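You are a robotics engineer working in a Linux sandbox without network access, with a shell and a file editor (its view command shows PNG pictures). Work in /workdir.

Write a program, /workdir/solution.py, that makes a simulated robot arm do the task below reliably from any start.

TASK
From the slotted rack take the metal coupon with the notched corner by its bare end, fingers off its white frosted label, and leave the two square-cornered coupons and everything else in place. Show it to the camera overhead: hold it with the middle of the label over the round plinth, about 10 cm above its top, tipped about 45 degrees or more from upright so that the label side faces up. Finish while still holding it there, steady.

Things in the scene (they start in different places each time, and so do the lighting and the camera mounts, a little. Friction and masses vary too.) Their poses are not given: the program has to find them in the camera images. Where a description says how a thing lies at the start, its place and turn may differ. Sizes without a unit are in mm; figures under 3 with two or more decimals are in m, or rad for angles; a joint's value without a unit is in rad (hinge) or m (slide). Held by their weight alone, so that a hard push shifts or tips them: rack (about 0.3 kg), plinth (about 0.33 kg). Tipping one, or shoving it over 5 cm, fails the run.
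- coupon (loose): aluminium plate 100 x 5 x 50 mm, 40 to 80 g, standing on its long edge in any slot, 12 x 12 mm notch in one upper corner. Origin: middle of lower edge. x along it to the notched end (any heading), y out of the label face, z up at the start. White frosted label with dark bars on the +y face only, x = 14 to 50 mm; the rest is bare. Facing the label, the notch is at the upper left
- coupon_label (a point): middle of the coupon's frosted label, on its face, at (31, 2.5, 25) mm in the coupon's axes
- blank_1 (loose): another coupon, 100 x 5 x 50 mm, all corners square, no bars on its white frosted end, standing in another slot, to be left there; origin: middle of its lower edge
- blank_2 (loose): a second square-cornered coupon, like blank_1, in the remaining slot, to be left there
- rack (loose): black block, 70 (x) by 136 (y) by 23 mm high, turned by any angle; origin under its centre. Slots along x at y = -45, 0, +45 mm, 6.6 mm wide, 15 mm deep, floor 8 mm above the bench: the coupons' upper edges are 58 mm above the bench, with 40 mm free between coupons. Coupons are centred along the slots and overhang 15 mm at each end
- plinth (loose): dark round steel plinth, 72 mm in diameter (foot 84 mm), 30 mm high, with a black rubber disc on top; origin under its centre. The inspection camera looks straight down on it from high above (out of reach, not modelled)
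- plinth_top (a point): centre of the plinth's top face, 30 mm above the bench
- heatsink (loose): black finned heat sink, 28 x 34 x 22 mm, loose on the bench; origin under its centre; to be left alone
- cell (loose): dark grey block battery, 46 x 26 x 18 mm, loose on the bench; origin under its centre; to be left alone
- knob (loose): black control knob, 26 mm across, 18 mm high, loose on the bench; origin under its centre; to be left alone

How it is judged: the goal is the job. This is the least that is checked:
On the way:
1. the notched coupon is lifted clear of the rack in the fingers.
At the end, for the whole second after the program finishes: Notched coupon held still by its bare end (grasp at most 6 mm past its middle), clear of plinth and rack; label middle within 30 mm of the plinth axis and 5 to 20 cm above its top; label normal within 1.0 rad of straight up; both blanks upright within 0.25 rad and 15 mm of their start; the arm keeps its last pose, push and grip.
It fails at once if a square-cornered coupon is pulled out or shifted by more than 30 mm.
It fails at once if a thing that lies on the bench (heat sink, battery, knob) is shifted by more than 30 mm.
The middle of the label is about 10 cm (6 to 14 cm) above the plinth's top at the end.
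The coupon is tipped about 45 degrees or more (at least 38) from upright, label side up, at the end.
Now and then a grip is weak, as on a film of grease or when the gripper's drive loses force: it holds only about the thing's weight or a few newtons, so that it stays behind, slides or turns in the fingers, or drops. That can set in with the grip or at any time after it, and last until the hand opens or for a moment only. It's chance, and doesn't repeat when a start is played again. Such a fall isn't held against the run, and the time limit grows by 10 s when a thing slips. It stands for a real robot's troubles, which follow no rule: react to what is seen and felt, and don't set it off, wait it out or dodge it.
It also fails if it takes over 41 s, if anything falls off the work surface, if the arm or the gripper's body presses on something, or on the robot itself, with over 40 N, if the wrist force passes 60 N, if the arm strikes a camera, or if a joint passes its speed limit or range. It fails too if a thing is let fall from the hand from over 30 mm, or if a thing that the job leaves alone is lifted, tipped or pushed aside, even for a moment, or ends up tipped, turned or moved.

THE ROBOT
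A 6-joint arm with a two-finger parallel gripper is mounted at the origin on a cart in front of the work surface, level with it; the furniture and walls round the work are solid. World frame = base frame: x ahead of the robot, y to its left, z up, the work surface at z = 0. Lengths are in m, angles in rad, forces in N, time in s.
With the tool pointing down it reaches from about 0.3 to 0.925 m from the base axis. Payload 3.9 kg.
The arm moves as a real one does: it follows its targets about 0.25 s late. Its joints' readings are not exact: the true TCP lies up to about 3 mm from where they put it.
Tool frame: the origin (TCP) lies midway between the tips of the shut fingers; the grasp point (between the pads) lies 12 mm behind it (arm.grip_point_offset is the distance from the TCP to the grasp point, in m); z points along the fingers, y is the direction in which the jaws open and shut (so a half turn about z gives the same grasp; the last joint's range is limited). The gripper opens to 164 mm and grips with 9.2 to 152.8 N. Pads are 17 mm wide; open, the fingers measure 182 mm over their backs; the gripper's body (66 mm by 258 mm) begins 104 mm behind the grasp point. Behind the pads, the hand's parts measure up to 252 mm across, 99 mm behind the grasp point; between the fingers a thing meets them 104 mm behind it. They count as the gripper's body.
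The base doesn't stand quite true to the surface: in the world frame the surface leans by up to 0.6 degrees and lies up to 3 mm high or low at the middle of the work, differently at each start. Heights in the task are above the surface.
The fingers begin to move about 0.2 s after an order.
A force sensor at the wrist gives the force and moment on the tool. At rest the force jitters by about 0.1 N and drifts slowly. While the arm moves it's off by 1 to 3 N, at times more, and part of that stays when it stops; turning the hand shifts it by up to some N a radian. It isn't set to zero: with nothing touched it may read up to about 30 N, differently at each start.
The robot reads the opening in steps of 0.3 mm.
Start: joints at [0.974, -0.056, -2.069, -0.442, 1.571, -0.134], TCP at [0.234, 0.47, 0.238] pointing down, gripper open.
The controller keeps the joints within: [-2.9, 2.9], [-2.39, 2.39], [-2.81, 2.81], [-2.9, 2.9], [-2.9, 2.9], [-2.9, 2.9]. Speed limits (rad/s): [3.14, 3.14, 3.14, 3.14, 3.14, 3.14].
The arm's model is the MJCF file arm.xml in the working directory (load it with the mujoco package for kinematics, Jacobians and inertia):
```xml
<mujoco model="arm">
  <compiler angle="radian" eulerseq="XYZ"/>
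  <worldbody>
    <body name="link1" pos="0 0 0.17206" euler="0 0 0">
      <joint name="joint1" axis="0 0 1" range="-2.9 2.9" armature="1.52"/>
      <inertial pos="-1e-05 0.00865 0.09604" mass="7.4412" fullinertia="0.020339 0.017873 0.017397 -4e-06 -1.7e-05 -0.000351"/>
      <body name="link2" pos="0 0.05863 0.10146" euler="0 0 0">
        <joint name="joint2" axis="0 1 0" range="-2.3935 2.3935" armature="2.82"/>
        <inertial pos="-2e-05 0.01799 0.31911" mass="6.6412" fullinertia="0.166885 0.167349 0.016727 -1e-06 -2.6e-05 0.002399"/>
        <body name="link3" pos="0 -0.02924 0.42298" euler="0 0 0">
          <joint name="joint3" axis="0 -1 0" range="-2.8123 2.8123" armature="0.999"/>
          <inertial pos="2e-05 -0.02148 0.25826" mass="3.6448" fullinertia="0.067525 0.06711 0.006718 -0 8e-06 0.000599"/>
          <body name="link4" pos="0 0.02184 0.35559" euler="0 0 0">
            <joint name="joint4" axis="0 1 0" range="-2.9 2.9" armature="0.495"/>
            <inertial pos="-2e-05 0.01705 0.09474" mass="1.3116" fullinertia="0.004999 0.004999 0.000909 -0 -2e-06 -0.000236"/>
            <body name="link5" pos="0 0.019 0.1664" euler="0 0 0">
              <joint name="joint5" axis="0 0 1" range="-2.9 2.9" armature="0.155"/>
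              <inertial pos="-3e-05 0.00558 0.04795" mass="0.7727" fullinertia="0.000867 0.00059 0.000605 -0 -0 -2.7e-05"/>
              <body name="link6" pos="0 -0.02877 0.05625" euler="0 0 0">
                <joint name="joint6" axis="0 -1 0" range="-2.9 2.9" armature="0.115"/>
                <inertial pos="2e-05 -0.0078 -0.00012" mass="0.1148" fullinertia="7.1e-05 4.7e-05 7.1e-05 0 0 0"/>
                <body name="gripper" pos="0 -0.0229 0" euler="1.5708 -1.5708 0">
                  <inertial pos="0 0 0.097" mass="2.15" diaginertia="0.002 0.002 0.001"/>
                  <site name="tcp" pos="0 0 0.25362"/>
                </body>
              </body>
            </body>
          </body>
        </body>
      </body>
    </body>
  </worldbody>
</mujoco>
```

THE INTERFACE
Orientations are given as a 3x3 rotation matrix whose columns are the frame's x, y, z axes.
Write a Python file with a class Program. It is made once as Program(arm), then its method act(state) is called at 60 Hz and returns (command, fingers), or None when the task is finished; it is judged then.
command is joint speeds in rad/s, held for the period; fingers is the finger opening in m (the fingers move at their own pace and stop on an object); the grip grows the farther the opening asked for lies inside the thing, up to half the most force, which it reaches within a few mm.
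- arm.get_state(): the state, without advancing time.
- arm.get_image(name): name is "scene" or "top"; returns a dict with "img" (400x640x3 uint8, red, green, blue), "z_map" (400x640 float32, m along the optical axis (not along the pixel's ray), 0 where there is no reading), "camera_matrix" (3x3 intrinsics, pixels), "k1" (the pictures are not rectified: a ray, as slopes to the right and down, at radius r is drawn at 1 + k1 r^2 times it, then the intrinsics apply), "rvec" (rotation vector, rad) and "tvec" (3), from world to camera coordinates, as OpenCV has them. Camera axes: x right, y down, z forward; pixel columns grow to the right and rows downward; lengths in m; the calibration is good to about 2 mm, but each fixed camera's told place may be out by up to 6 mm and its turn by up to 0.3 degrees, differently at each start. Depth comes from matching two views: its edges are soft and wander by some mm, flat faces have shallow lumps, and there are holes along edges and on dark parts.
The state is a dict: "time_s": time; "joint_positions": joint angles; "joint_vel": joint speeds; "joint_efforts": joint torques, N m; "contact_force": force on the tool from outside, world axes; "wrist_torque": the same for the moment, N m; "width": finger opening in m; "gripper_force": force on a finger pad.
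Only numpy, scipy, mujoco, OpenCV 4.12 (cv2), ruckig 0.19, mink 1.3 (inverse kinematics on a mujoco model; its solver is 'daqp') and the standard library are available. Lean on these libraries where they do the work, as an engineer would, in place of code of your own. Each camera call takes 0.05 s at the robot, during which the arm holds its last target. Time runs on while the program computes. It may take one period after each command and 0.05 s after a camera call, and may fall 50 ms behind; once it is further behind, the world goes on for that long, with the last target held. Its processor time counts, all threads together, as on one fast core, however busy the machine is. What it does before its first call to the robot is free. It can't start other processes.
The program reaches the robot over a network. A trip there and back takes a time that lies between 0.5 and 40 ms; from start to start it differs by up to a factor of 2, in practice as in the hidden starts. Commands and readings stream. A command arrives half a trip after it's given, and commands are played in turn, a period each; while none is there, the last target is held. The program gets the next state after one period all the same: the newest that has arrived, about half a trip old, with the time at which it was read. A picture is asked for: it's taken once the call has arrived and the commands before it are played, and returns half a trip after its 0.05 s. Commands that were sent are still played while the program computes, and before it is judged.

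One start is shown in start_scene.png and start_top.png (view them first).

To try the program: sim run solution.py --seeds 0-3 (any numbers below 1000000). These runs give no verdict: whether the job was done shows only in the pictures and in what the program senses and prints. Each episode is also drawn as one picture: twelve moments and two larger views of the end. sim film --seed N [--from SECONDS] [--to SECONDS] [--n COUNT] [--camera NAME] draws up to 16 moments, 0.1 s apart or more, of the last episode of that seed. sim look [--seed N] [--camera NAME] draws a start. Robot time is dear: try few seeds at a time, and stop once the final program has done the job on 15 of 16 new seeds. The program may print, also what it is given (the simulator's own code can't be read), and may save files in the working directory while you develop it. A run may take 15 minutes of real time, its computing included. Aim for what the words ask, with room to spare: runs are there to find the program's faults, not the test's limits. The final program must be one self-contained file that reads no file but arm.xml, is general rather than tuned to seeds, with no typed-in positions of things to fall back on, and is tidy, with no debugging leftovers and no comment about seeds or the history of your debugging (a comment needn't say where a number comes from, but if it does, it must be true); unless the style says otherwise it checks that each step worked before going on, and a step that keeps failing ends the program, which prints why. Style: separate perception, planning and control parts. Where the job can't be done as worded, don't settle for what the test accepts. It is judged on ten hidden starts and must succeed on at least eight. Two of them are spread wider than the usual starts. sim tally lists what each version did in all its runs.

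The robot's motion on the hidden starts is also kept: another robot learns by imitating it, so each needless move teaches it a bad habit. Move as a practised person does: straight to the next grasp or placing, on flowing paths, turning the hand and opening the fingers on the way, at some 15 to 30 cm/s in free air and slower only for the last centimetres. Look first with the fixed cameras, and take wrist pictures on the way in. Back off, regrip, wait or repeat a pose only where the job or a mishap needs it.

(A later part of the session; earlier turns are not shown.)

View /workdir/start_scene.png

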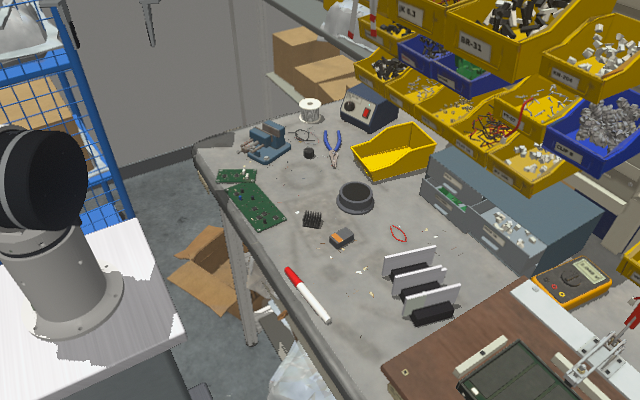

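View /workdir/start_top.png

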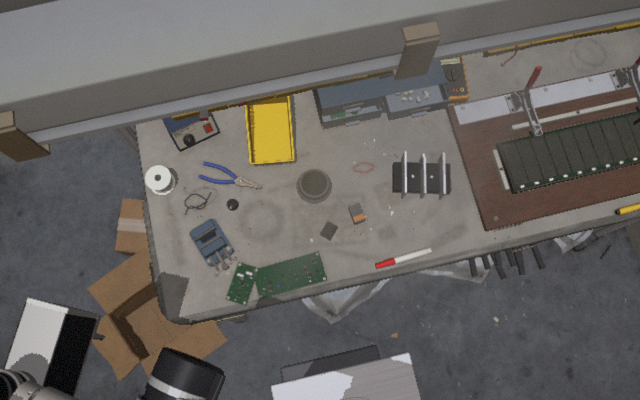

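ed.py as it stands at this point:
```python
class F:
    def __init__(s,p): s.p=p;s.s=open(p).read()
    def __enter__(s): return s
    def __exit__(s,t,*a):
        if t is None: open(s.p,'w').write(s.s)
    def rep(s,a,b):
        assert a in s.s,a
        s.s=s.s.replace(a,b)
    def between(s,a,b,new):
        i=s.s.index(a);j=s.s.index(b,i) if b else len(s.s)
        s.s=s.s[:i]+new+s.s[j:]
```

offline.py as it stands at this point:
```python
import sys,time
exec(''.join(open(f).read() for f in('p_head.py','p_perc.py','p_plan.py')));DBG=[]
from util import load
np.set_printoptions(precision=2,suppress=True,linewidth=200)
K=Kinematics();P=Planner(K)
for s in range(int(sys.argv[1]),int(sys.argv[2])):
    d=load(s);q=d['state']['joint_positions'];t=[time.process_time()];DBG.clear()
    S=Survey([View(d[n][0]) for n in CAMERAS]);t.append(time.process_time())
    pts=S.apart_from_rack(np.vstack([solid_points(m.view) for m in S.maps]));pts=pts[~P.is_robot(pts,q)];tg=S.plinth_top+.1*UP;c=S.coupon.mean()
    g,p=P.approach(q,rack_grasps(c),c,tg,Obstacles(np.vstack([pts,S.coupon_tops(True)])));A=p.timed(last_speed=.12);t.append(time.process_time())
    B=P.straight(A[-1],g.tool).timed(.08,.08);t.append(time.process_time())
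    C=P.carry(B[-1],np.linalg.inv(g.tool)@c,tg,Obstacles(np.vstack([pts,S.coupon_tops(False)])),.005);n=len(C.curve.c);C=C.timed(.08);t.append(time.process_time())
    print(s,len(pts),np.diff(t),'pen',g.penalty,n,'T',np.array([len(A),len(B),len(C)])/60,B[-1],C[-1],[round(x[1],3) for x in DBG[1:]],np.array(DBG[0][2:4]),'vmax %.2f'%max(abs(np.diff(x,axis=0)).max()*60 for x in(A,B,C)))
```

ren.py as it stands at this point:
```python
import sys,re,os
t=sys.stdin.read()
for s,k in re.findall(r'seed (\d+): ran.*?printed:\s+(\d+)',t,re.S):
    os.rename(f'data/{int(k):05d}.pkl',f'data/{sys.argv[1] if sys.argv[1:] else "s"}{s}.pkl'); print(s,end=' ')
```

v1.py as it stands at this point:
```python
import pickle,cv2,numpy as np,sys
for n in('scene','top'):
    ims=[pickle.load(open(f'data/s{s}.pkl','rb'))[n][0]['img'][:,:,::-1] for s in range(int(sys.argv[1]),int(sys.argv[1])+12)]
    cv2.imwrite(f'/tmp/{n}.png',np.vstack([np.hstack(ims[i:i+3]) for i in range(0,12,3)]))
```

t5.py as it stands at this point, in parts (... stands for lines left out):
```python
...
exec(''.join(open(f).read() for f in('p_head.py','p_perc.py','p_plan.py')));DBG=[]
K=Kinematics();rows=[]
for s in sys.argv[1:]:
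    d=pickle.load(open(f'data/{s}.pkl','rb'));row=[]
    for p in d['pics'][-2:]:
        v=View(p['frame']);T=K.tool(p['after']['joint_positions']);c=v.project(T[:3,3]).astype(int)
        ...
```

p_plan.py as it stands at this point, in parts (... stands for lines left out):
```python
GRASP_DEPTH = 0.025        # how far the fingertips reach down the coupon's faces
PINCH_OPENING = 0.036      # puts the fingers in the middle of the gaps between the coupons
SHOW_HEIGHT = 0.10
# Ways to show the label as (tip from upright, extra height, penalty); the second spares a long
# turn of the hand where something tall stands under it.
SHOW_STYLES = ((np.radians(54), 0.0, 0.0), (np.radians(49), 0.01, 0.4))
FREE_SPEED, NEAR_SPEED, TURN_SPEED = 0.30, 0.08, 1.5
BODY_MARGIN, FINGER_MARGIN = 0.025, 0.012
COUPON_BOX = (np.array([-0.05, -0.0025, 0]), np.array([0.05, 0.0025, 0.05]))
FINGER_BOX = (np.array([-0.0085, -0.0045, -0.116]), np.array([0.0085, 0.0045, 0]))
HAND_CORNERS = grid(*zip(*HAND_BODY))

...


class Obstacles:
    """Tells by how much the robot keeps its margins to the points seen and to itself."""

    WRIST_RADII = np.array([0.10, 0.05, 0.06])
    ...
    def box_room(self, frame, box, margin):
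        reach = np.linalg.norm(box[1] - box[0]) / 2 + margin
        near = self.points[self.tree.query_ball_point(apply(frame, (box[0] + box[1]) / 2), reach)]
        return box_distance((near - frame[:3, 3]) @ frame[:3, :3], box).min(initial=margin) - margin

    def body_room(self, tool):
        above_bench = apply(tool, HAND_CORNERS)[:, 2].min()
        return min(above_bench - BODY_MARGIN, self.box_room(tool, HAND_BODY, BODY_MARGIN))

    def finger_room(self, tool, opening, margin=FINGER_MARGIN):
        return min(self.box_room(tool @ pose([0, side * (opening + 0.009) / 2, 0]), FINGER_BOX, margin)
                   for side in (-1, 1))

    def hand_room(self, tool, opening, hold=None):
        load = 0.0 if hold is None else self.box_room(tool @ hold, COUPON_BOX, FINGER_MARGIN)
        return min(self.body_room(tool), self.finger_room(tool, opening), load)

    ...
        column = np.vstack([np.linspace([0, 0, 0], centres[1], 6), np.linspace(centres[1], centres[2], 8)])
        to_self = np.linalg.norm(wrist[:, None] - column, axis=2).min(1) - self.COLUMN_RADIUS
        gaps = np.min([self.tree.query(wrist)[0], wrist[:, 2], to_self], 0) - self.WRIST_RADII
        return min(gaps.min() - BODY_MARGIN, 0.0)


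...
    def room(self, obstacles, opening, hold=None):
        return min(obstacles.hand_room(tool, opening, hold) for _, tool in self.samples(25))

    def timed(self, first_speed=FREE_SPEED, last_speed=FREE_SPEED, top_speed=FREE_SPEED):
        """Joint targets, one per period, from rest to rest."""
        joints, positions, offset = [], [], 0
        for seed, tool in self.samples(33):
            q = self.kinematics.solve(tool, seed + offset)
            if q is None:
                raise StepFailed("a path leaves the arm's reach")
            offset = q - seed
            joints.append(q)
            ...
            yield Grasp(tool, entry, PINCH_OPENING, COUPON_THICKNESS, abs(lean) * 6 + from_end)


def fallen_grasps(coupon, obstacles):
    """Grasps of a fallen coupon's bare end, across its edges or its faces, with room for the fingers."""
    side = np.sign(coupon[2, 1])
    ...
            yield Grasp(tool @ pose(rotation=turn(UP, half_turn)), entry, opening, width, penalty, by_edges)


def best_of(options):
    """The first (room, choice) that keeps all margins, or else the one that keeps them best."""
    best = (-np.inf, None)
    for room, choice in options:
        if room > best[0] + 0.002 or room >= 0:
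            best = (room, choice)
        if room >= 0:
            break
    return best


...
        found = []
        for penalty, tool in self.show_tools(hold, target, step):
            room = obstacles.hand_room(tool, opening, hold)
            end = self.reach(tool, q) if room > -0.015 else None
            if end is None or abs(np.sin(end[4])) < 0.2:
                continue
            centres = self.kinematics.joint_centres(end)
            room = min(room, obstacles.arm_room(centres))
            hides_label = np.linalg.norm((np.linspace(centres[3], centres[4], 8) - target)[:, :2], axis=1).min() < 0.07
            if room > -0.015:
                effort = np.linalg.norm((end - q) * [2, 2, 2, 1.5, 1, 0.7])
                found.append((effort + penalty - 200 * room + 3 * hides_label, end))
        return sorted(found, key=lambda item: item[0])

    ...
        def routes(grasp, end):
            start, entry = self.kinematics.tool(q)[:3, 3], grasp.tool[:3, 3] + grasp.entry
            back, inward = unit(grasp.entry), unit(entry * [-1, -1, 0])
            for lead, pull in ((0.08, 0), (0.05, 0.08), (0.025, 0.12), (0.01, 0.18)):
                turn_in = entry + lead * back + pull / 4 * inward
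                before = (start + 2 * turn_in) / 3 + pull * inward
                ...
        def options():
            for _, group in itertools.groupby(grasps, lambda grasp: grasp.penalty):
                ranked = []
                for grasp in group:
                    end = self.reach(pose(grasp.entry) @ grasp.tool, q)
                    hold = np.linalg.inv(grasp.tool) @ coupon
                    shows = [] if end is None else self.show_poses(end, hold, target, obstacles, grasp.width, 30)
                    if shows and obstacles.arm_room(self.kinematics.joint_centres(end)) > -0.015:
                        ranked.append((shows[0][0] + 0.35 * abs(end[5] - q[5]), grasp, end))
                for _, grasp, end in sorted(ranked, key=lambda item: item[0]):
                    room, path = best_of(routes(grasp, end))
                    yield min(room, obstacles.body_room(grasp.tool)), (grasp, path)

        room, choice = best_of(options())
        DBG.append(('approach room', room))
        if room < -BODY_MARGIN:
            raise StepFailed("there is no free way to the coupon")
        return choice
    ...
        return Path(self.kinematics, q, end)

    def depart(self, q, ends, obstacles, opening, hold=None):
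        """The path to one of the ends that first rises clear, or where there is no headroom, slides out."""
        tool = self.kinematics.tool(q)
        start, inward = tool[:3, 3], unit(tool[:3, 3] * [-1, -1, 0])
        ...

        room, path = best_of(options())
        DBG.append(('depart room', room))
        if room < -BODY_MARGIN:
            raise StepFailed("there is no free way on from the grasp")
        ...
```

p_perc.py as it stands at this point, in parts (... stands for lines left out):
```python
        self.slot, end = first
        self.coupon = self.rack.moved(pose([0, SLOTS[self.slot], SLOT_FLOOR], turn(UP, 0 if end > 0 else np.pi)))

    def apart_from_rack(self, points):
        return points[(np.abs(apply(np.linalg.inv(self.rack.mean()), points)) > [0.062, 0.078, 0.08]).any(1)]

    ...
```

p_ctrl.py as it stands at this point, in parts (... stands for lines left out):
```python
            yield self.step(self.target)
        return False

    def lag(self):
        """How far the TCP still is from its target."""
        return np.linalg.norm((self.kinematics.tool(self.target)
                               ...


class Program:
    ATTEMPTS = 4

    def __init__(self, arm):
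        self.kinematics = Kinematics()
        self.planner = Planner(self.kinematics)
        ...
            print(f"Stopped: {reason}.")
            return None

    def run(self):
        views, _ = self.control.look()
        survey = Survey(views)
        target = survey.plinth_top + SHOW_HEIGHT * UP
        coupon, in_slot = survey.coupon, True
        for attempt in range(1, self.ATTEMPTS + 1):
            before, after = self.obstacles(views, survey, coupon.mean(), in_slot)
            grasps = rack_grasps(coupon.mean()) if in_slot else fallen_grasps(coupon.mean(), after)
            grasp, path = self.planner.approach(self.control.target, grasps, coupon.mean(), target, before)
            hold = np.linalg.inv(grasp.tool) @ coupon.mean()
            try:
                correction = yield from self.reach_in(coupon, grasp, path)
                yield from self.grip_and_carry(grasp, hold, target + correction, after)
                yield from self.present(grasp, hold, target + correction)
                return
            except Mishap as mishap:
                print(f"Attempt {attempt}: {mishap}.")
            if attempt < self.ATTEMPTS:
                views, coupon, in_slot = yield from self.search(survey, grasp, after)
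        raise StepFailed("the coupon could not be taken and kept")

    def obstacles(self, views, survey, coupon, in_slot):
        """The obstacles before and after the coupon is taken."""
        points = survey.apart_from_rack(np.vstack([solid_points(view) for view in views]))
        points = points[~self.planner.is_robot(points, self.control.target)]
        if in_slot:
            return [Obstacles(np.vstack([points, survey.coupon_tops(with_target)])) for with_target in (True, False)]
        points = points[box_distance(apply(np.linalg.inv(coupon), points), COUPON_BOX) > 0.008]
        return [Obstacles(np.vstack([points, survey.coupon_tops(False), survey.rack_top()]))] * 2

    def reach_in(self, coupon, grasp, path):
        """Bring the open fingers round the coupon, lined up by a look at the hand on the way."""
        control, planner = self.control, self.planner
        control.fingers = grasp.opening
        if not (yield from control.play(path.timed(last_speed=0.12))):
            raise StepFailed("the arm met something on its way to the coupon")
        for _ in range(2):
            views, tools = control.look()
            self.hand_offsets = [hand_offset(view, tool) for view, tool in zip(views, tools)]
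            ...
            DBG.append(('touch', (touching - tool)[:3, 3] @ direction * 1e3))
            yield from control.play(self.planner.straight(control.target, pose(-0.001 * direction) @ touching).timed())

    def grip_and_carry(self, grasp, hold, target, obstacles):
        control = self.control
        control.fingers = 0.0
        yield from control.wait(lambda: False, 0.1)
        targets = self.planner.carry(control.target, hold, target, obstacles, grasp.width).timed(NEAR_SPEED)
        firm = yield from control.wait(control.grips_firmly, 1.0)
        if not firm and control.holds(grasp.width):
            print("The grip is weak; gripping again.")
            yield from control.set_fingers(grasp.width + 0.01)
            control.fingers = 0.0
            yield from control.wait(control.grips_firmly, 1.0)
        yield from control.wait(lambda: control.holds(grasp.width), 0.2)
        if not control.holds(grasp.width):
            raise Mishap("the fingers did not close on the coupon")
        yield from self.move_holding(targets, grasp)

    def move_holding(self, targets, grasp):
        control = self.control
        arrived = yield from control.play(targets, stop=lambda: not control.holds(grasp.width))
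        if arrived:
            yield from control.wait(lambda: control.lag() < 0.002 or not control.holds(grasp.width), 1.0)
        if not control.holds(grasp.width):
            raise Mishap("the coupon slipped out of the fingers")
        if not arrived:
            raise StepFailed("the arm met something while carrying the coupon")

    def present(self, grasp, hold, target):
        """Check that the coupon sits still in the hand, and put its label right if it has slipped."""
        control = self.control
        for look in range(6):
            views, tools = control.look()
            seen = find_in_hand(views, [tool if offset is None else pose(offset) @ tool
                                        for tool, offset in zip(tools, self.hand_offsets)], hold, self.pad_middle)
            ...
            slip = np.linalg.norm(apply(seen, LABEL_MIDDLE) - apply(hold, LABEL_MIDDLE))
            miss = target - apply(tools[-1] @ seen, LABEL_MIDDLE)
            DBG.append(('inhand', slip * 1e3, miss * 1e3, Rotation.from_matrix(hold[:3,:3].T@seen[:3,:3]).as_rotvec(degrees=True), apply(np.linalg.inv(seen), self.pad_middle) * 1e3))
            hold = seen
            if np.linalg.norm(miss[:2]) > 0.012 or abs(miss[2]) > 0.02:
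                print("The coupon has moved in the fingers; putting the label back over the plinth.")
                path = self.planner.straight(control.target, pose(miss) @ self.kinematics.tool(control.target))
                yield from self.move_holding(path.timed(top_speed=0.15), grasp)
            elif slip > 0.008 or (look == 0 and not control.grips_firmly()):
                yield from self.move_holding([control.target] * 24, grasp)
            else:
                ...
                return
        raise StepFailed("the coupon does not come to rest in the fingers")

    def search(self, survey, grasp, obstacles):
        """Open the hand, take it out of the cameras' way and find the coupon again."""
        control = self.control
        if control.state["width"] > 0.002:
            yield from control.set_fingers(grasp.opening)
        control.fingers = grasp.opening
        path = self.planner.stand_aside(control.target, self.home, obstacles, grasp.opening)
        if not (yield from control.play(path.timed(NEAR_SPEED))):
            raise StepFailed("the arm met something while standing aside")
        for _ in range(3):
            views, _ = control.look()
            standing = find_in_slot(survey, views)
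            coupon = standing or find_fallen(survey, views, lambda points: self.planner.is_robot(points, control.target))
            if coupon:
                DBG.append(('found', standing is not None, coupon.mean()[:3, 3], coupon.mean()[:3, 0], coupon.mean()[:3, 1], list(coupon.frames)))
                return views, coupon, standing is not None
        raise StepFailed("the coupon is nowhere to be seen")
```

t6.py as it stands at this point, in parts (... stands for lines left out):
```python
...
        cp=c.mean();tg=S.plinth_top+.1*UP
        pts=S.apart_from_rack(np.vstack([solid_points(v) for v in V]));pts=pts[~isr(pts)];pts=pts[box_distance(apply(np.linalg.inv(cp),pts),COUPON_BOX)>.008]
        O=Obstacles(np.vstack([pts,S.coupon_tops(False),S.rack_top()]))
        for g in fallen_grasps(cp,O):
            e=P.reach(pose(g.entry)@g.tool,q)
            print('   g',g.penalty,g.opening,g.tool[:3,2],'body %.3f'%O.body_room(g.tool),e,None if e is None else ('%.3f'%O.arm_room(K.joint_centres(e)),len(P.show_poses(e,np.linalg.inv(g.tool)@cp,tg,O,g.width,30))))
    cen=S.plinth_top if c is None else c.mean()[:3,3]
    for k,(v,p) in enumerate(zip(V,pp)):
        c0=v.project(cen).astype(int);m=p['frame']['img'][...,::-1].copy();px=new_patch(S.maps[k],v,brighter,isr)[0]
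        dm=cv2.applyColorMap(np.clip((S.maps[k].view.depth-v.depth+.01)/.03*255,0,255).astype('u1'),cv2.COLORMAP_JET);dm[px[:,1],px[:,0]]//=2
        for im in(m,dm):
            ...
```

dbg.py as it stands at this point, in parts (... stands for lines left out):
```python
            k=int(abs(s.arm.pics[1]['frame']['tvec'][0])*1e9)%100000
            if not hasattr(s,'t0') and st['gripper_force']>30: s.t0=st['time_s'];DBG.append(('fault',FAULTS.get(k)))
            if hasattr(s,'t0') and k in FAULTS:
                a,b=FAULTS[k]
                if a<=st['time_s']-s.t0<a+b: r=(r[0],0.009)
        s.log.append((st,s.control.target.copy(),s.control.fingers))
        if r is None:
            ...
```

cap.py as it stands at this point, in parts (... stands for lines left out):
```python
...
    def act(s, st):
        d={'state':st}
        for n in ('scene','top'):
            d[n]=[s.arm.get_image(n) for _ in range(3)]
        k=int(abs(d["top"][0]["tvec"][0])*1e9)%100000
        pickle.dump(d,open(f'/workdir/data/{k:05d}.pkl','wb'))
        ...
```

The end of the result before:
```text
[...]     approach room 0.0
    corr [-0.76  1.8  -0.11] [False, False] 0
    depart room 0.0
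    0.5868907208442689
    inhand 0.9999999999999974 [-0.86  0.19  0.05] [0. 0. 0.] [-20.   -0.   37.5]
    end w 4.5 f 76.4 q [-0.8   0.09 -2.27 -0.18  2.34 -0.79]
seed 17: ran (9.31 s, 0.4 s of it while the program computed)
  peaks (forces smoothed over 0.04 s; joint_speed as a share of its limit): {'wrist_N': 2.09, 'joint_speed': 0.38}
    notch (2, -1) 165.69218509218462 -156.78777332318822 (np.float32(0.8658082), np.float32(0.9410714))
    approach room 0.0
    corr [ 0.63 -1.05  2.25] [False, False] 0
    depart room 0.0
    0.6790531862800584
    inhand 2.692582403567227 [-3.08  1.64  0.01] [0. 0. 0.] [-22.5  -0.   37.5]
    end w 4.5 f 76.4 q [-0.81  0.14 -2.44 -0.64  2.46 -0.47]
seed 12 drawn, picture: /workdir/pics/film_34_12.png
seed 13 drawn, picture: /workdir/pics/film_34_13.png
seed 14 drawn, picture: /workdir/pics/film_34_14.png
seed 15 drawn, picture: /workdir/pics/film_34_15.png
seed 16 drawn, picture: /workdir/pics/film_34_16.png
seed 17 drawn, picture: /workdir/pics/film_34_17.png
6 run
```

```bash
cd /workdir; cat > t7.py <<'E'
import sys,pickle
exec(''.join(open(f).read() for f in('p_head.py','p_perc.py','p_plan.py')));DBG=[]
np.set_printoptions(precision=2,suppress=True,linewidth=200)
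K=Kinematics()
for s in sys.argv[1:]:
    d=pickle.load(open(f'data/{s}.pkl','rb'));print(s,[round(p['after']['time_s'],2) for p in d['pics']]);last=None
    for st,q,f in d['log']:
        cur=(st['width'],st['gripper_force'])
        if f==0 and (last is None or abs(cur[0]-last[0])>1e-4 and cur[0]<.007 or abs(cur[1]-last[1])>2):
            print('  %.2f w %.1f f %.1f'%(st['time_s'],cur[0]*1e3,cur[1]),K.tool(st['joint_positions'])[:3,3]*1e3);last=cur
    print('  end %.2f'%st['time_s'],cur)
E
python t7.py r0 r14 r15; python t5.py r15 r12
```

View /workdir/pics/film_34_15.png

View /workdir/pics/film_34_12.png

```text
r0 [0.06, 0.12, 4.06, 4.12, 9.26, 9.32]
  5.09 w 35.9 f 0.0 [ 543.11 -196.36   42.37]
  5.56 w 5.3 f 0.0 [ 543.15 -195.77   36.64]
  5.58 w 4.5 f 76.4 [ 543.15 -195.76   36.61]
  7.19 w 4.8 f 57.2 [ 517.38 -130.63  140.48]
  7.21 w 4.8 f 32.2 [ 516.61 -128.75  140.61]
  7.22 w 4.8 f 18.2 [ 515.86 -126.87  140.73]
  7.24 w 5.0 f 10.3 [ 515.09 -124.99  140.84]
  7.26 w 5.0 f 5.8 [ 514.34 -123.11  140.94]
  7.29 w 5.0 f 3.3 [ 512.82 -119.34  141.11]
  7.33 w 4.5 f 76.4 [ 511.29 -115.57  141.23]
  end 9.19 (0.004455, 76.39868974685669)
r14 [0.06, 0.12, 3.99, 4.07, 8.82, 8.88, 11.38, 11.44, 15.28, 15.34]
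  5.02 w 35.9 f 0.0 [ 563.81 -255.79   41.9 ]
  5.48 w 5.3 f 0.3 [ 564.12 -256.27   35.97]
  5.50 w 4.5 f 76.5 [ 564.13 -256.28   35.95]
  5.70 w 4.8 f 42.9 [ 564.2  -256.33   35.93]
  5.72 w 4.8 f 24.2 [ 564.2  -256.32   35.93]
  5.73 w 5.0 f 13.7 [ 564.21 -256.32   35.93]
  5.75 w 5.0 f 7.7 [ 564.21 -256.32   35.94]
  5.77 w 5.0 f 4.4 [ 564.2  -256.32   35.93]
  5.83 w 5.0 f 2.3 [ 563.85 -256.11   36.01]
  6.20 w 4.8 f 1.9 [ 563.82 -256.09   59.1 ]
  6.22 w 3.6 f 0.0 [ 563.87 -256.12   61.13]
  6.23 w 2.4 f 0.0 [ 563.92 -256.15   63.23]
  6.25 w 1.8 f 0.0 [ 563.96 -256.18   65.42]
  6.27 w 1.2 f 0.0 [ 564.   -256.2    67.68]
  6.28 w 0.9 f 0.0 [ 564.03 -256.22   70.01]
  6.30 w 0.6 f 0.0 [ 564.05 -256.23   72.43]
  12.91 w 5.3 f 0.2 [ 564.54 -256.46   35.84]
  12.93 w 4.5 f 76.6 [ 564.55 -256.48   35.83]
  end 15.43 (0.004455, 76.39883816242218)
r15 [0.07, 0.13, 4.17, 4.24, 8.18, 8.26, 8.8, 8.88]
  5.17 w 35.9 f 0.0 [ 541.36 -243.33   35.2 ]
  5.64 w 6.5 f 0.2 [ 541.56 -242.72   29.48]
  5.66 w 4.8 f 37.0 [ 541.57 -242.73   29.47]
  5.67 w 4.5 f 76.4 [ 541.57 -242.72   29.44]
  end 8.97 (0.004455, 76.39877021312714)
Traceback (most recent call last):
  File "/workdir/t5.py", line 8, in <module>
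    for im in(v.colour[...,::-1],cv2.applyColorMap(np.clip((v.depth-(T[:3,3]-v.centre)@v.rotation[2]+.1)/.3*255,0,255).astype('u1'),cv2.COLORMAP_JET)):
              ^^^^^^^^
AttributeError: 'View' object has no attribute 'colour'. Did you mean: 'cloud'?
```

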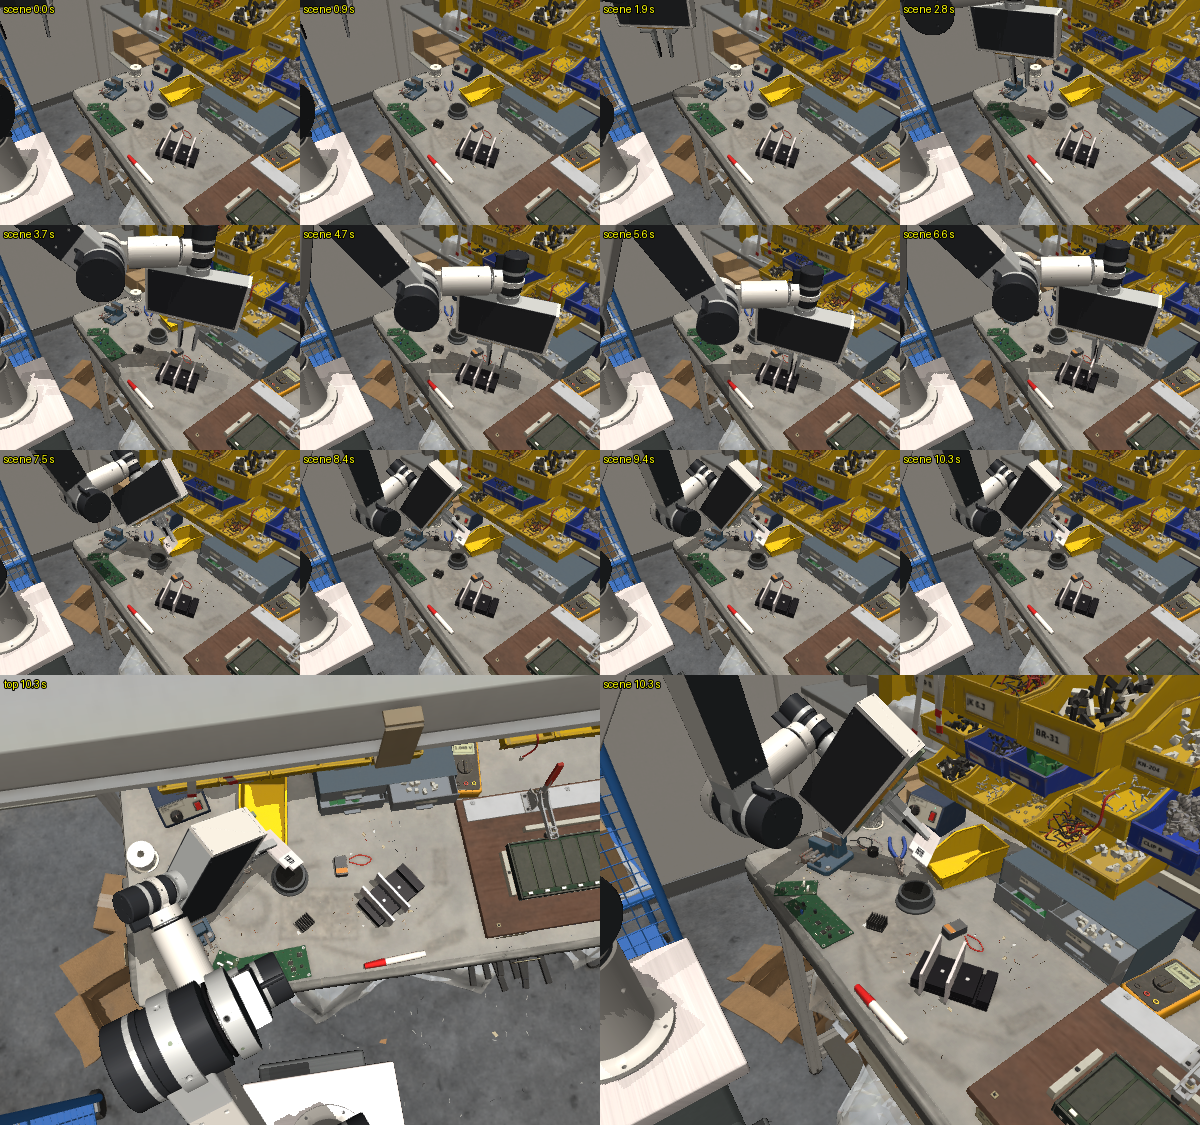

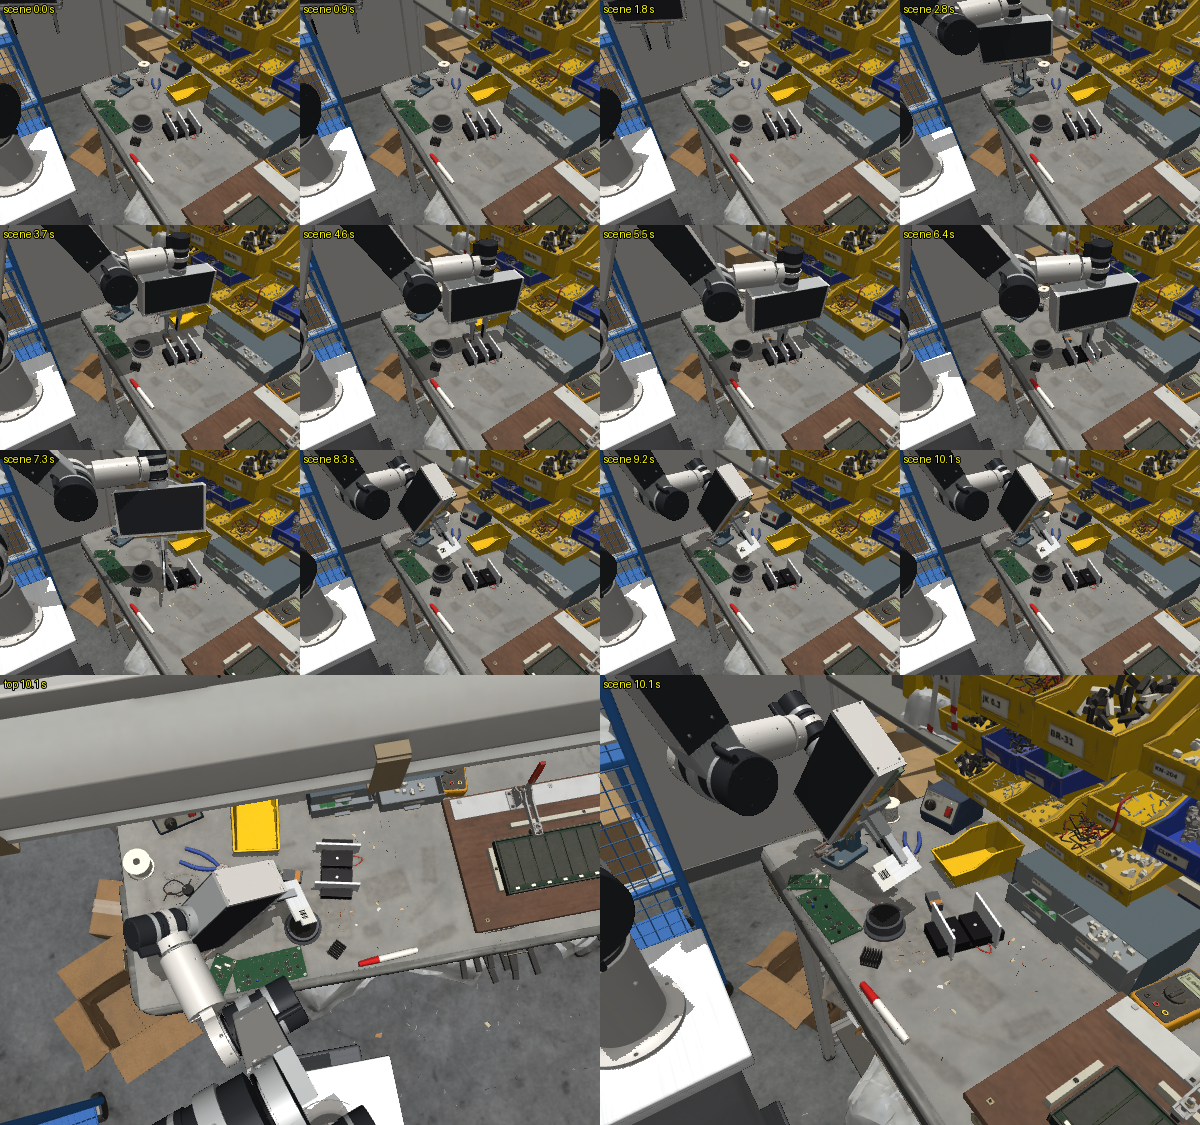

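```bash
cd /workdir; python - <<'E'
from ed import F
with F('p_plan.py') as f:
    f.between('# Ways to show','FREE_SPEED,','''# Ways to show the label as (tip from upright, extra height, penalty); the later ones leave more
# room under the hand.
SHOW_STYLES = ((np.radians(54), 0.0, 0.0), (np.radians(49), 0.01, 0.4), (np.radians(46), 0.02, 2.0))
''')
    f.rep('''BODY_MARGIN, FINGER_MARGIN = 0.025, 0.012
''','''BODY_MARGIN, FINGER_MARGIN = 0.025, 0.012
LEAST_ROOM = 0.12          # of a margin
''')
    f.rep('''"""Tells by how much the robot keeps its margins to the points seen and to itself."""''','''"""Tells the room round the robot as the share of its margins that is free: 1 clear, 0 touching."""''')
    f.rep(".min(initial=margin) - margin",".min(initial=margin) / margin")
    f.rep("min(above_bench - BODY_MARGIN,","min(above_bench / BODY_MARGIN,")
    f.rep("load = 0.0 if","load = 1.0 if")
    f.rep("min(gaps.min() - BODY_MARGIN, 0.0)","min(gaps.min() / BODY_MARGIN, 1.0)")
    f.rep('''        if room > best[0] + 0.002 or room >= 0:
            best = (room, choice)
        if room >= 0:
            break
''','''        if room > 0.85:
            return room, choice
        if room > best[0] + 0.1:
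            best = (room, choice)
''')
    f.rep("that keeps all margins, or else the one that keeps them best.","with ample room, or else the one with the most.")
    f.rep("if room > -0.015 else None","if room > 0.4 else None")
    f.rep("if room > -0.015:","if room > 0.4:")
    f.rep("penalty - 200 * room","penalty + 5 * (1 - room)")
    f.rep("if room < -BODY_MARGIN:","if room < LEAST_ROOM:")
    f.between('                for grasp in group:','                for _, grasp, end','''                for grasp in group:
                    end = self.reach(pose(grasp.entry) @ grasp.tool, q)
                    if end is None or min(obstacles.body_room(grasp.tool),
                                          obstacles.arm_room(self.kinematics.joint_centres(end))) < LEAST_ROOM:
                        continue
                    shows = self.show_poses(end, np.linalg.inv(grasp.tool) @ coupon, target, obstacles, grasp.width, 30)
                    if shows:
                        ranked.append((shows[0][0] + 0.35 * abs(end[5] - q[5]), grasp, end))
''')
    f.rep('''            for lead, pull in''','''            if np.linalg.norm(entry - start) < 0.08:
                path = Path(self.kinematics, q, end)
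                yield path.room(obstacles, grasp.opening), path
            for lead, pull in''')
    f.between('def fallen_grasps','def best_of','''def fallen_grasps(coupon, bench_level, obstacles):
    """Grasps of a fallen coupon's bare end, across its edges or its faces, with room for the fingers."""
    side, place = np.sign(coupon[2, 1]), np.array([-0.028, 0, COUPON_HEIGHT / 2])
    choices = []
    # With the label down, only a hand that leans far over can later turn it up.
    for lean in (0, 0.35, -0.35, 0.7, -0.7) if side > 0 else (0.9, -0.9, 1.05, -1.05, 0.75, -0.75):
        tips = place + [0, side * (0.002 + FINGER_BOX[1][0] * abs(np.sin(lean))), 0]
        choices.append((tips, UP, turn(UP, side * lean) @ [0, -side, 0], COUPON_HEIGHT))
    for angle in np.radians([0, 180, 45, 135, 90]):
        along = turn([0, 1, 0], -angle) @ -UP
        choices.append((place - 0.003 * along, [0, 1, 0], along, COUPON_THICKNESS))

    for penalty, (tips, jaws, along, width) in enumerate(choices):
        tool = coupon @ pose(tips, np.column_stack([np.cross(jaws, along), jaws, along]))
        openings = [opening for opening in (width + 0.024, width + 0.012)
                    if tool[2, 3] - abs(tool[2, 1]) * opening / 2 > bench_level
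                    and obstacles.finger_room(tool, opening) > LEAST_ROOM]
        if openings and tool[2, 2] < -0.3:
            by_edges = width == COUPON_HEIGHT
            entry = 0.045 * (side * coupon[:3, 1] if by_edges else -tool[:3, 2])
            for half_turn in (0, np.pi):
                yield Grasp(tool @ pose(rotation=turn(UP, half_turn)), entry, openings[0], width, penalty, by_edges)


''')
    f.rep('''def finger_room(self, tool, opening, margin=FINGER_MARGIN):
        return min(self.box_room(tool @ pose([0, side * (opening + 0.009) / 2, 0]), FINGER_BOX, margin)''','''def finger_room(self, tool, opening):
        return min(self.box_room(tool @ pose([0, side * (opening / 2 + FINGER_BOX[1][1]), 0]), FINGER_BOX, FINGER_MARGIN)''')
    f.rep('''        """The path to one of''','''        """The path to one of''')
    f.rep('''            if q is None:
                raise StepFailed("a path leaves the arm's reach")''','''            if q is None or np.abs(q - seed - offset).max() > 0.6:
                raise StepFailed("a path leaves the arm's reach")''')
with F('p_perc.py') as f:
    f.rep('''    def apart_from_rack''','''    def bench_level(self, sighting):
        """Height of the bench under a thing, for the cameras that saw it."""
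        return np.mean([self.maps[camera].level_near(frame[:2, 3]) for camera, frame in sighting.frames.items()])

    def apart_from_rack''')
with F('p_ctrl.py') as f:
    f.between('    def run(self)','    def reach_in','''    def run(self):
        views, _ = self.control.look()
        survey = Survey(views)
        target = survey.plinth_top + SHOW_HEIGHT * UP
        points = self.surroundings(views, survey)
        coupon, in_slot = survey.coupon, True
        for attempt in range(1, self.ATTEMPTS + 1):
            if in_slot:
                before, after = (Obstacles(np.vstack([points, survey.coupon_tops(with_target)]))
                                 for with_target in (True, False))
                grasps = rack_grasps(coupon.mean())
            else:
                points = self.surroundings(views, survey)
                points = points[box_distance(apply(np.linalg.inv(coupon.mean()), points), COUPON_BOX) > 0.008]
                before = after = Obstacles(np.vstack([points, survey.coupon_tops(False), survey.rack_top()]))
                grasps = fallen_grasps(coupon.mean(), survey.bench_level(coupon), after)
            grasp, path = self.planner.approach(self.control.target, grasps, coupon.mean(), target, before)
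            hold = np.linalg.inv(grasp.tool) @ coupon.mean()
            try:
                correction = yield from self.reach_in(coupon, grasp, path)
                yield from self.grip_and_carry(grasp, hold, target + correction, after)
                yield from self.present(grasp, hold, target + correction)
                return
            except Mishap as mishap:
                print(f"Attempt {attempt}: {mishap}.")
            if attempt < self.ATTEMPTS:
                views, coupon, in_slot = yield from self.search(survey, grasp, after)
        raise StepFailed("the coupon could not be taken and kept")

    def surroundings(self, views, survey):
        points = survey.apart_from_rack(np.vstack([solid_points(view) for view in views]))
        return points[~self.is_robot(points)]

    def is_robot(self, points):
        return self.planner.is_robot(points, self.control.state["joint_positions"])

''')
    f.between('    def grip_and_carry','    def move_holding','''    def grip_and_carry(self, grasp, hold, target, obstacles):
        """Close the fingers and lift; a grip that fades before the coupon is up is taken afresh."""
        control = self.control
        at_grasp = control.target
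        control.fingers = 0.0
        yield from control.pause(0.1)
        targets = self.planner.carry(at_grasp, hold, target, obstacles, grasp.width).timed(NEAR_SPEED)
        lift_off, onward = np.split(targets, [self.LIFT_OFF_PERIODS])
        for regrips_left in (2, 1, 0):
            yield from control.wait(control.grips_firmly, 1.0)
            yield from control.wait(lambda: control.holds(grasp.width), 0.2)
            if not control.holds(grasp.width):
                raise Mishap("the fingers did not close on the coupon")
            if (yield from control.play(lift_off, stop=lambda: not control.grips_firmly())):
                break
            if not regrips_left:
                raise StepFailed("the gripper does not get a firm grip")
            print("The grip is weak; gripping again.")
            yield from control.play(np.linspace(control.target, at_grasp, 12))
            yield from control.set_fingers(grasp.width + 0.012)
            control.fingers = 0.0
        yield from self.move_holding(onward, grasp)

''')
    f.rep("    ATTEMPTS = 4\n","    ATTEMPTS = 4\n    LIFT_OFF_PERIODS = 20  # the coupon is still in its slot after a stop within these\n")
    f.rep('''    def lag(self)''','''    def pause(self, duration):
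        yield from self.wait(lambda: False, duration)

    def lag(self)''')
    f.rep('''        for look in range(6):
''','''        was_weak = False
        for _ in range(6):
''')
    f.rep('''            hold = seen
            if np.linalg.norm(miss''','''            newly_weak = not (control.grips_firmly() or was_weak)
            hold, was_weak = seen, not control.grips_firmly()
            if np.linalg.norm(miss''')
    f.rep("elif slip > 0.008 or (look == 0 and not control.grips_firmly()):","elif slip > 0.006 or newly_weak:")
    f.between('    def search(',None,'''    def search(self, survey, grasp, obstacles):
        """Open the hand and find the coupon again, standing aside if the cameras need it."""
        control = self.control
        yield from control.set_fingers(grasp.opening)
        views, _ = control.look()
        coupon = find_in_slot(survey, views)
        if coupon:
            return views, coupon, True
        path = self.planner.stand_aside(control.target, self.home, obstacles, grasp.opening)
        if not (yield from control.play(path.timed(NEAR_SPEED))):
            raise StepFailed("the arm met something while standing aside")
        for _ in range(3):
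            views, _ = control.look()
            standing = find_in_slot(survey, views)
            coupon = standing or find_fallen(survey, views, self.is_robot)
            if coupon:
                DBG.append(('found', standing is not None, coupon.mean()[:3, 3], coupon.mean()[:3, 0], coupon.mean()[:3, 1], list(coupon.frames)))
                return views, coupon, standing is not None
        raise StepFailed("the coupon is nowhere to be seen")
''')
with F('t6.py') as f: f.rep("fallen_grasps(cp,O)","fallen_grasps(cp,S.bench_level(c),O)")
with F('t5.py') as f: f.rep("v.colour[","p['frame']['img'][")
with F('dbg.py') as f:
    f.rep("a,b=FAULTS[k]","a,b,w=FAULTS[k]");f.rep("(r[0],0.009)","(r[0],w)")
with F('mk.py') as f:
    f.rep("s,t,d=a","s,t,d,w=a");f.rep("float(d))","float(d),float(w)/1e3)")
E
python t6.py f2:3 f3:3 f4:2 | grep -v patch;OMP_NUM_THREADS=1 python offline.py 0 12 | sed 's/np.float64//g'
```

```bash
cd /workdir; sed -i 's/for _ in range(3)\]/for _ in range(1)]/' cap.py; sim run cap.py --seeds 100-119 | python ren.py; OMP_NUM_THREADS=1 python offline.py 100 120 | sed 's/np.float64//g'; python v1.py 100
```

```text
f2
  ('fit', np.float32(0.9186998))
  ('fit', np.float32(0.8325667))
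  ('marks', array([-0.275,  0.6  , -0.233,  0.036]))
   g 0 0.07400000000000001 [-0.481 -0.667 -0.569] body -1.253 [ 0.148  0.805 -1.268  0.288  0.941 -0.012] ('-0.794', 0)
   g 0 0.07400000000000001 [-0.481 -0.667 -0.569] body -1.253 None None
   g 2 0.07400000000000001 [-0.578 -0.677 -0.456] body -1.143 [ 0.146  0.96  -0.981  0.605  0.946  0.096] ('-2.131', 5)
   g 2 0.07400000000000001 [-0.578 -0.677 -0.456] body -1.143 None None
   g 4 0.07400000000000001 [-0.372 -0.643 -0.669] body -0.567 [ 0.144  0.684 -1.51  -0.021  0.949 -0.124] ('-0.826', 0)
   g 4 0.07400000000000001 [-0.372 -0.643 -0.669] body -0.567 None None
   g 6 0.029 [-0.541  0.736 -0.406] body -2.187 [-0.433  1.295 -0.364  1.012  2.028 -1.352] ('-2.494', 15)
   g 6 0.029 [-0.541  0.736 -0.406] body -2.187 [-0.433  1.295 -0.364  1.012  2.028  1.79 ] ('-2.494', 14)
f3
  ('fit', np.float32(0.80081004))
  ('fit', np.float32(0.8193795))
  ('marks', array([-0.278,  0.038, -0.274,  0.6  ]))
   g 0 0.062 [ 0.552  0.556 -0.622] body 0.018 [-0.859  0.649 -2.675 -1.656  2.467  1.447] ('-0.768', 1)
   g 0 0.062 [ 0.552  0.556 -0.622] body 0.018 [-0.859  0.648 -2.675 -1.656  2.467 -1.694] ('-0.767', 8)
   g 1 0.062 [-0.552 -0.556 -0.622] body 0.721 [ 0.004  0.579 -1.732 -0.013  0.984  2.586] ('0.798', 2)
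   g 1 0.062 [-0.552 -0.556 -0.622] body 0.721 [ 0.004  0.579 -1.732 -0.013  0.984 -0.556] ('0.798', 0)
   g 2 0.062 [ 0.611  0.615 -0.498] body -0.104 [-0.921  0.678 -2.663 -1.533  2.604  1.297] ('-0.628', 6)
   g 2 0.062 [ 0.611  0.615 -0.498] body -0.104 [-0.921  0.677 -2.663 -1.533  2.604 -1.845] ('-0.627', 10)
   g 3 0.062 [-0.611 -0.615 -0.498] body 0.387 [ 0.03   0.683 -1.572  0.218  0.931  2.701] ('1.000', 8)
   g 3 0.062 [-0.611 -0.615 -0.498] body 0.387 [ 0.03   0.683 -1.572  0.218  0.931 -0.441] ('1.000', 5)
   g 4 0.062 [ 0.48   0.484 -0.732] body 0.604 [-0.784  0.585 -2.667 -1.68   2.321  1.568] ('-0.679', 1)
   g 4 0.062 [ 0.48   0.484 -0.732] body 0.604 [-0.784  0.586 -2.667 -1.68   2.321 -1.574] ('-0.679', 6)
   g 5 0.062 [-0.48  -0.484 -0.732] body 1.000 [-0.031  0.493 -1.876 -0.231  1.049  2.477] ('1.000', 0)
   g 5 0.062 [-0.48  -0.484 -0.732] body 1.000 [-0.031  0.493 -1.876 -0.232  1.049 -0.665] ('1.000', 0)
f4
  ('fit', np.float32(0.80353546))
  ('fit', np.float32(0.71737045))
  ('marks', array([0.946, 0.142, 0.29 , 0.03 ], dtype=float32))
   g 1 0.07400000000000001 [-0.44  -0.444 -0.781] body -1.262 [ 0.191  0.756 -1.286  0.113  1.211  2.638] ('-2.073', 18)
   g 1 0.07400000000000001 [-0.44  -0.444 -0.781] body -1.262 [ 0.191  0.756 -1.286  0.113  1.211 -0.504] ('-2.073', 18)
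   g 3 0.07400000000000001 [-0.598 -0.61  -0.519] body -0.724 [ 0.239  1.096 -0.662  0.762  1.103  2.819] ('-1.233', 20)
   g 3 0.07400000000000001 [-0.598 -0.61  -0.519] body -0.724 [ 0.239  1.096 -0.662  0.762  1.103 -0.323] ('-1.233', 20)
0 4793 [0.56 0.1  0.   0.06] pen 0 6 T [3.3  0.95 2.13] [-0.47  0.44 -2.2  -1.07  1.57 -1.08] [ 0.46  0.39 -2.4  -1.3   0.72 -0.1 ] [(1.0), (1.0)] [ 160.3  -109.14] vmax 1.01
1 4347 [0.45 0.05 0.   0.05] pen 0 6 T [3.53 0.95 2.12] [-0.64  0.47 -2.19 -1.09  1.57 -0.25] [ 0.25  0.56 -2.2  -1.21  0.63 -0.02] [(1.0), (1.0)] [ 184.04 -160.28] vmax 0.99
2 4652 [0.42 0.08 0.   0.06] pen 0 6 T [3.28 0.95 2.02] [-0.46  0.46 -2.2  -1.09  1.57 -1.16] [ 0.32  0.67 -2.37 -1.74  0.66 -0.34] [(1.0), (1.0)] [108.03 -93.01] vmax 1.37
3 4267 [0.46 0.08 0.   0.06] pen 0 6 T [3.48 0.95 2.3 ] [-0.59  0.49 -2.17 -1.09  1.57 -1.02] [-0.5   0.16 -2.26 -0.26  2.36 -0.75] [(1.0), (1.0)] [ 119.67 -109.07] vmax 1.08
4 4499 [0.45 0.08 0.   0.06] pen 0 6 T [3.45 0.95 2.1 ] [-0.5   0.52 -2.06 -1.    1.57 -0.8 ] [ 0.34  0.65 -2.36 -1.68  0.65 -0.3 ] [(1.0), (0.988)] [ 194.96 -112.73] vmax 1.25
5 4618 [0.48 0.14 0.   0.09] pen 1 9 T [3.03 1.05 2.57] [-0.4   0.53 -2.08 -1.04  1.57  0.7 ] [-0.49  0.17 -2.24 -0.27  2.37 -0.73] [(1.0), (1.0)] [ 186.7  -144.07] vmax 1.49
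6 4971 [0.42 0.06 0.   0.06] pen 0 6 T [3.13 0.95 1.85] [-0.34  0.47 -2.15 -1.05  1.57 -0.05] [-0.75  0.03 -2.37 -0.25  2.36 -0.74] [(1.0), (1.0)] [ 117.38 -112.37] vmax 1.32
7 4586 [0.42 0.09 0.   0.08] pen 0 6 T [2.93 0.95 2.58] [-0.31  0.36 -2.41 -1.2   1.57  1.36] [-0.56  0.06 -2.3  -0.16  2.32 -0.82] [(1.0), (1.0)] [129.72 -89.55] vmax 1.49
8 4811 [0.42 0.08 0.   0.06] pen 0 6 T [3.1  0.95 2.55] [-0.5   0.33 -2.48 -1.23  1.57  0.44] [-0.63  0.11 -2.41 -0.49  2.43  2.56] [(1.0), (1.0)] [ 134.53 -120.31] vmax 1.48
9 4657 [0.49 0.09 0.   0.08] pen 0 7 T [3.45 0.95 1.88] [-0.56  0.49 -2.12 -1.05  1.57  0.97] [ 0.21  0.31 -2.31 -0.76  0.66  0.35] [(1.0), (0.976)] [ 187.7  -165.26] vmax 1.34
10 4615 [0.4  0.25 0.   0.11] pen 2.0999999999999996 9 T [3.33 0.95 2.67] [-0.56  0.55 -1.98 -0.85  1.91  1.26] [-0.61  0.15 -2.41 -0.56  2.44 -0.55] [(0.598), (0.697)] [ 145.15 -115.49] vmax 1.29
11 4641 [0.42 0.07 0.   0.05] pen 0 6 T [2.87 0.95 1.98] [-0.36  0.31 -2.54 -1.28  1.57 -0.87] [ 0.37  0.66 -2.29 -1.6   0.65 -0.26] [(1.0), (1.0)] [  80.95 -114.25] vmax 1.31
```

```text
100 101 102 103 104 105 106 107 108 109 110 111 112 113 114 115 116 117 118 119 100 4704 [0.5  0.07 0.   0.05] pen 0 6 T [3.1  0.95 1.93] [-0.45  0.37 -2.39 -1.2   1.57 -0.75] [ 0.34  0.5  -2.17 -0.99  0.63  0.13] [(1.0), (1.0)] [170.52 -84.52] vmax 1.25
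101 4566 [0.41 0.08 0.   0.05] pen 0 6 T [3.37 0.95 2.33] [-0.64  0.39 -2.37 -1.19  1.57 -0.99] [-0.44  0.17 -2.28 -0.36  2.39 -0.67] [(1.0), (1.0)] [ 129.55 -128.  ] vmax 1.14
102 4434 [0.43 0.29 0.   0.1 ] pen 3.0999999999999996 9 T [3.25 1.05 2.75] [-0.35  0.66 -2.2  -1.54  1.32 -2.37] [ 0.36  0.6  -2.4  -1.65  0.65 -0.27] [(1.0), (1.0)] [   6.91 -130.92] vmax 1.49
103 4640 [0.42 0.09 0.   0.06] pen 0 6 T [3.35 0.95 2.18] [-0.59  0.4  -2.34 -1.16  1.57  1.43] [-0.57  0.07 -2.3  -0.16  2.32  2.31] [(1.0), (1.0)] [ 127.8  -118.45] vmax 1.26
104 4788 [0.42 0.09 0.   0.07] pen 0 6 T [3.37 0.95 2.95] [-0.49  0.46 -2.23 -1.12  1.57  1.86] [-0.61  0.09 -2.27 -0.13  2.3  -0.87] [(1.0), (1.0)] [167.41 -92.48] vmax 1.48
105 4747 [0.42 0.1  0.   0.06] pen 0 6 T [3.12 0.95 2.02] [-0.53  0.31 -2.49 -1.23  1.57 -0.39] [-0.55  0.1  -2.49 -0.64  2.46 -0.47] [(1.0), (1.0)] [ 155.13 -101.23] vmax 1.21
106 5130 [0.42 0.08 0.   0.05] pen 0 6 T [3.32 0.95 2.05] [-0.62  0.36 -2.38 -1.17  1.57 -0.51] [-0.62  0.16 -2.32 -0.47  2.43 -0.56] [(1.0), (1.0)] [  68.13 -174.45] vmax 1.20
107 4487 [0.4  0.07 0.   0.05] pen 0 6 T [3.5  0.95 2.35] [-0.64  0.45 -2.24 -1.12  1.57 -1.96] [-0.68  0.27 -2.52 -1.    2.5  -0.26] [(1.0), (1.0)] [ 159.37 -126.88] vmax 1.40
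108 4943 [0.4  0.08 0.   0.06] pen 0 6 T [3.33 0.95 2.03] [-0.53  0.42 -2.25 -1.11  1.57  0.34] [-0.72  0.04 -2.4  -0.32  2.38 -0.69] [(1.0), (1.0)] [ 128.46 -147.7 ] vmax 1.25
109 5342 [0.42 0.15 0.   0.08] pen 1 9 T [3.18 1.05 2.55] [-0.52  0.5  -2.09 -1.01  1.57  0.83] [-0.63  0.08 -2.43 -0.47  2.43 -0.58] [(1.0), (1.0)] [ 197.48 -173.18] vmax 1.49
110 4615 [0.42 0.07 0.   0.05] pen 0 6 T [2.97 0.95 1.75] [-0.33  0.38 -2.36 -1.17  1.57 -0.34] [-0.61  0.21 -2.29 -0.49  2.44 -0.55] [(1.0), (1.0)] [  53.64 -125.59] vmax 1.44
111 4503 [0.41 0.08 0.   0.05] pen 0 6 T [3.4  0.95 2.13] [-0.52  0.49 -2.1  -1.02  1.57 -1.6 ] [-0.57  0.19 -2.34 -0.56  2.45 -0.5 ] [(0.975), (1.0)] [129.42 -51.53] vmax 1.11
112 4511 [0.43 0.08 0.   0.05] pen 0 6 T [3.65 0.95 2.63] [-0.6   0.56 -1.99 -0.98  1.57 -0.94] [ 0.54  0.52 -2.25 -1.16  0.63  0.04] [(1.0), (0.901)] [ 195.31 -123.31] vmax 0.80
113 4761 [0.4  0.1  0.   0.09] pen 0 9 T [3.4  0.95 2.47] [-0.44  0.53 -2.03 -0.98  1.57 -1.27] [-0.7   0.1  -2.18  0.01  2.24 -0.96] [(1.0), (1.0)] [104.61 -90.93] vmax 1.30
114 4589 [0.42 0.07 0.   0.05] pen 0 6 T [3.32 0.95 2.35] [-0.65  0.33 -2.45 -1.21  1.57  1.19] [-0.52  0.18 -2.42 -0.69  2.47  2.71] [(1.0), (1.0)] [ 134.62 -100.12] vmax 1.28
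115 4451 [0.43 0.07 0.   0.05] pen 0 6 T [3.53 0.95 2.65] [-0.6   0.49 -2.12 -1.05  1.57  0.52] [-0.43  0.24 -2.2  -0.34  2.4   2.48] [(1.0), (1.0)] [ 144.2  -161.14] vmax 1.31
116 4418 [0.41 0.06 0.   0.05] pen 0 6 T [3.17 0.95 1.82] [-0.4   0.44 -2.23 -1.1   1.57  0.12] [ 0.3   0.46 -2.3  -1.15  0.63  0.06] [(1.0), (1.0)] [ 136.63 -111.98] vmax 1.39
117 4591 [0.39 0.06 0.   0.06] pen 0 6 T [3.43 0.95 2.22] [-0.68  0.39 -2.35 -1.17  1.57  0.24] [-0.68 -0.02 -2.49 -0.39  2.4  -0.65] [(1.0), (1.0)] [ 12.72 -20.48] vmax 1.16
118 4488 [0.39 0.08 0.   0.06] pen 0 6 T [3.12 0.95 2.03] [-0.41  0.42 -2.32 -1.17  1.57 -1.42] [ 0.37  0.51 -2.4  -1.52  0.73 -0.23] [(1.0), (1.0)] [151.1  -89.28] vmax 1.37
119 4903 [0.39 0.09 0.   0.08] pen 0 9 T [3.27 0.95 2.62] [-0.42  0.46 -2.17 -1.06  1.57 -1.24] [ 0.29  0.46 -2.31 -1.17  0.63  0.05] [(0.927), (1.0)] [152.19 -86.05] vmax 1.39
```

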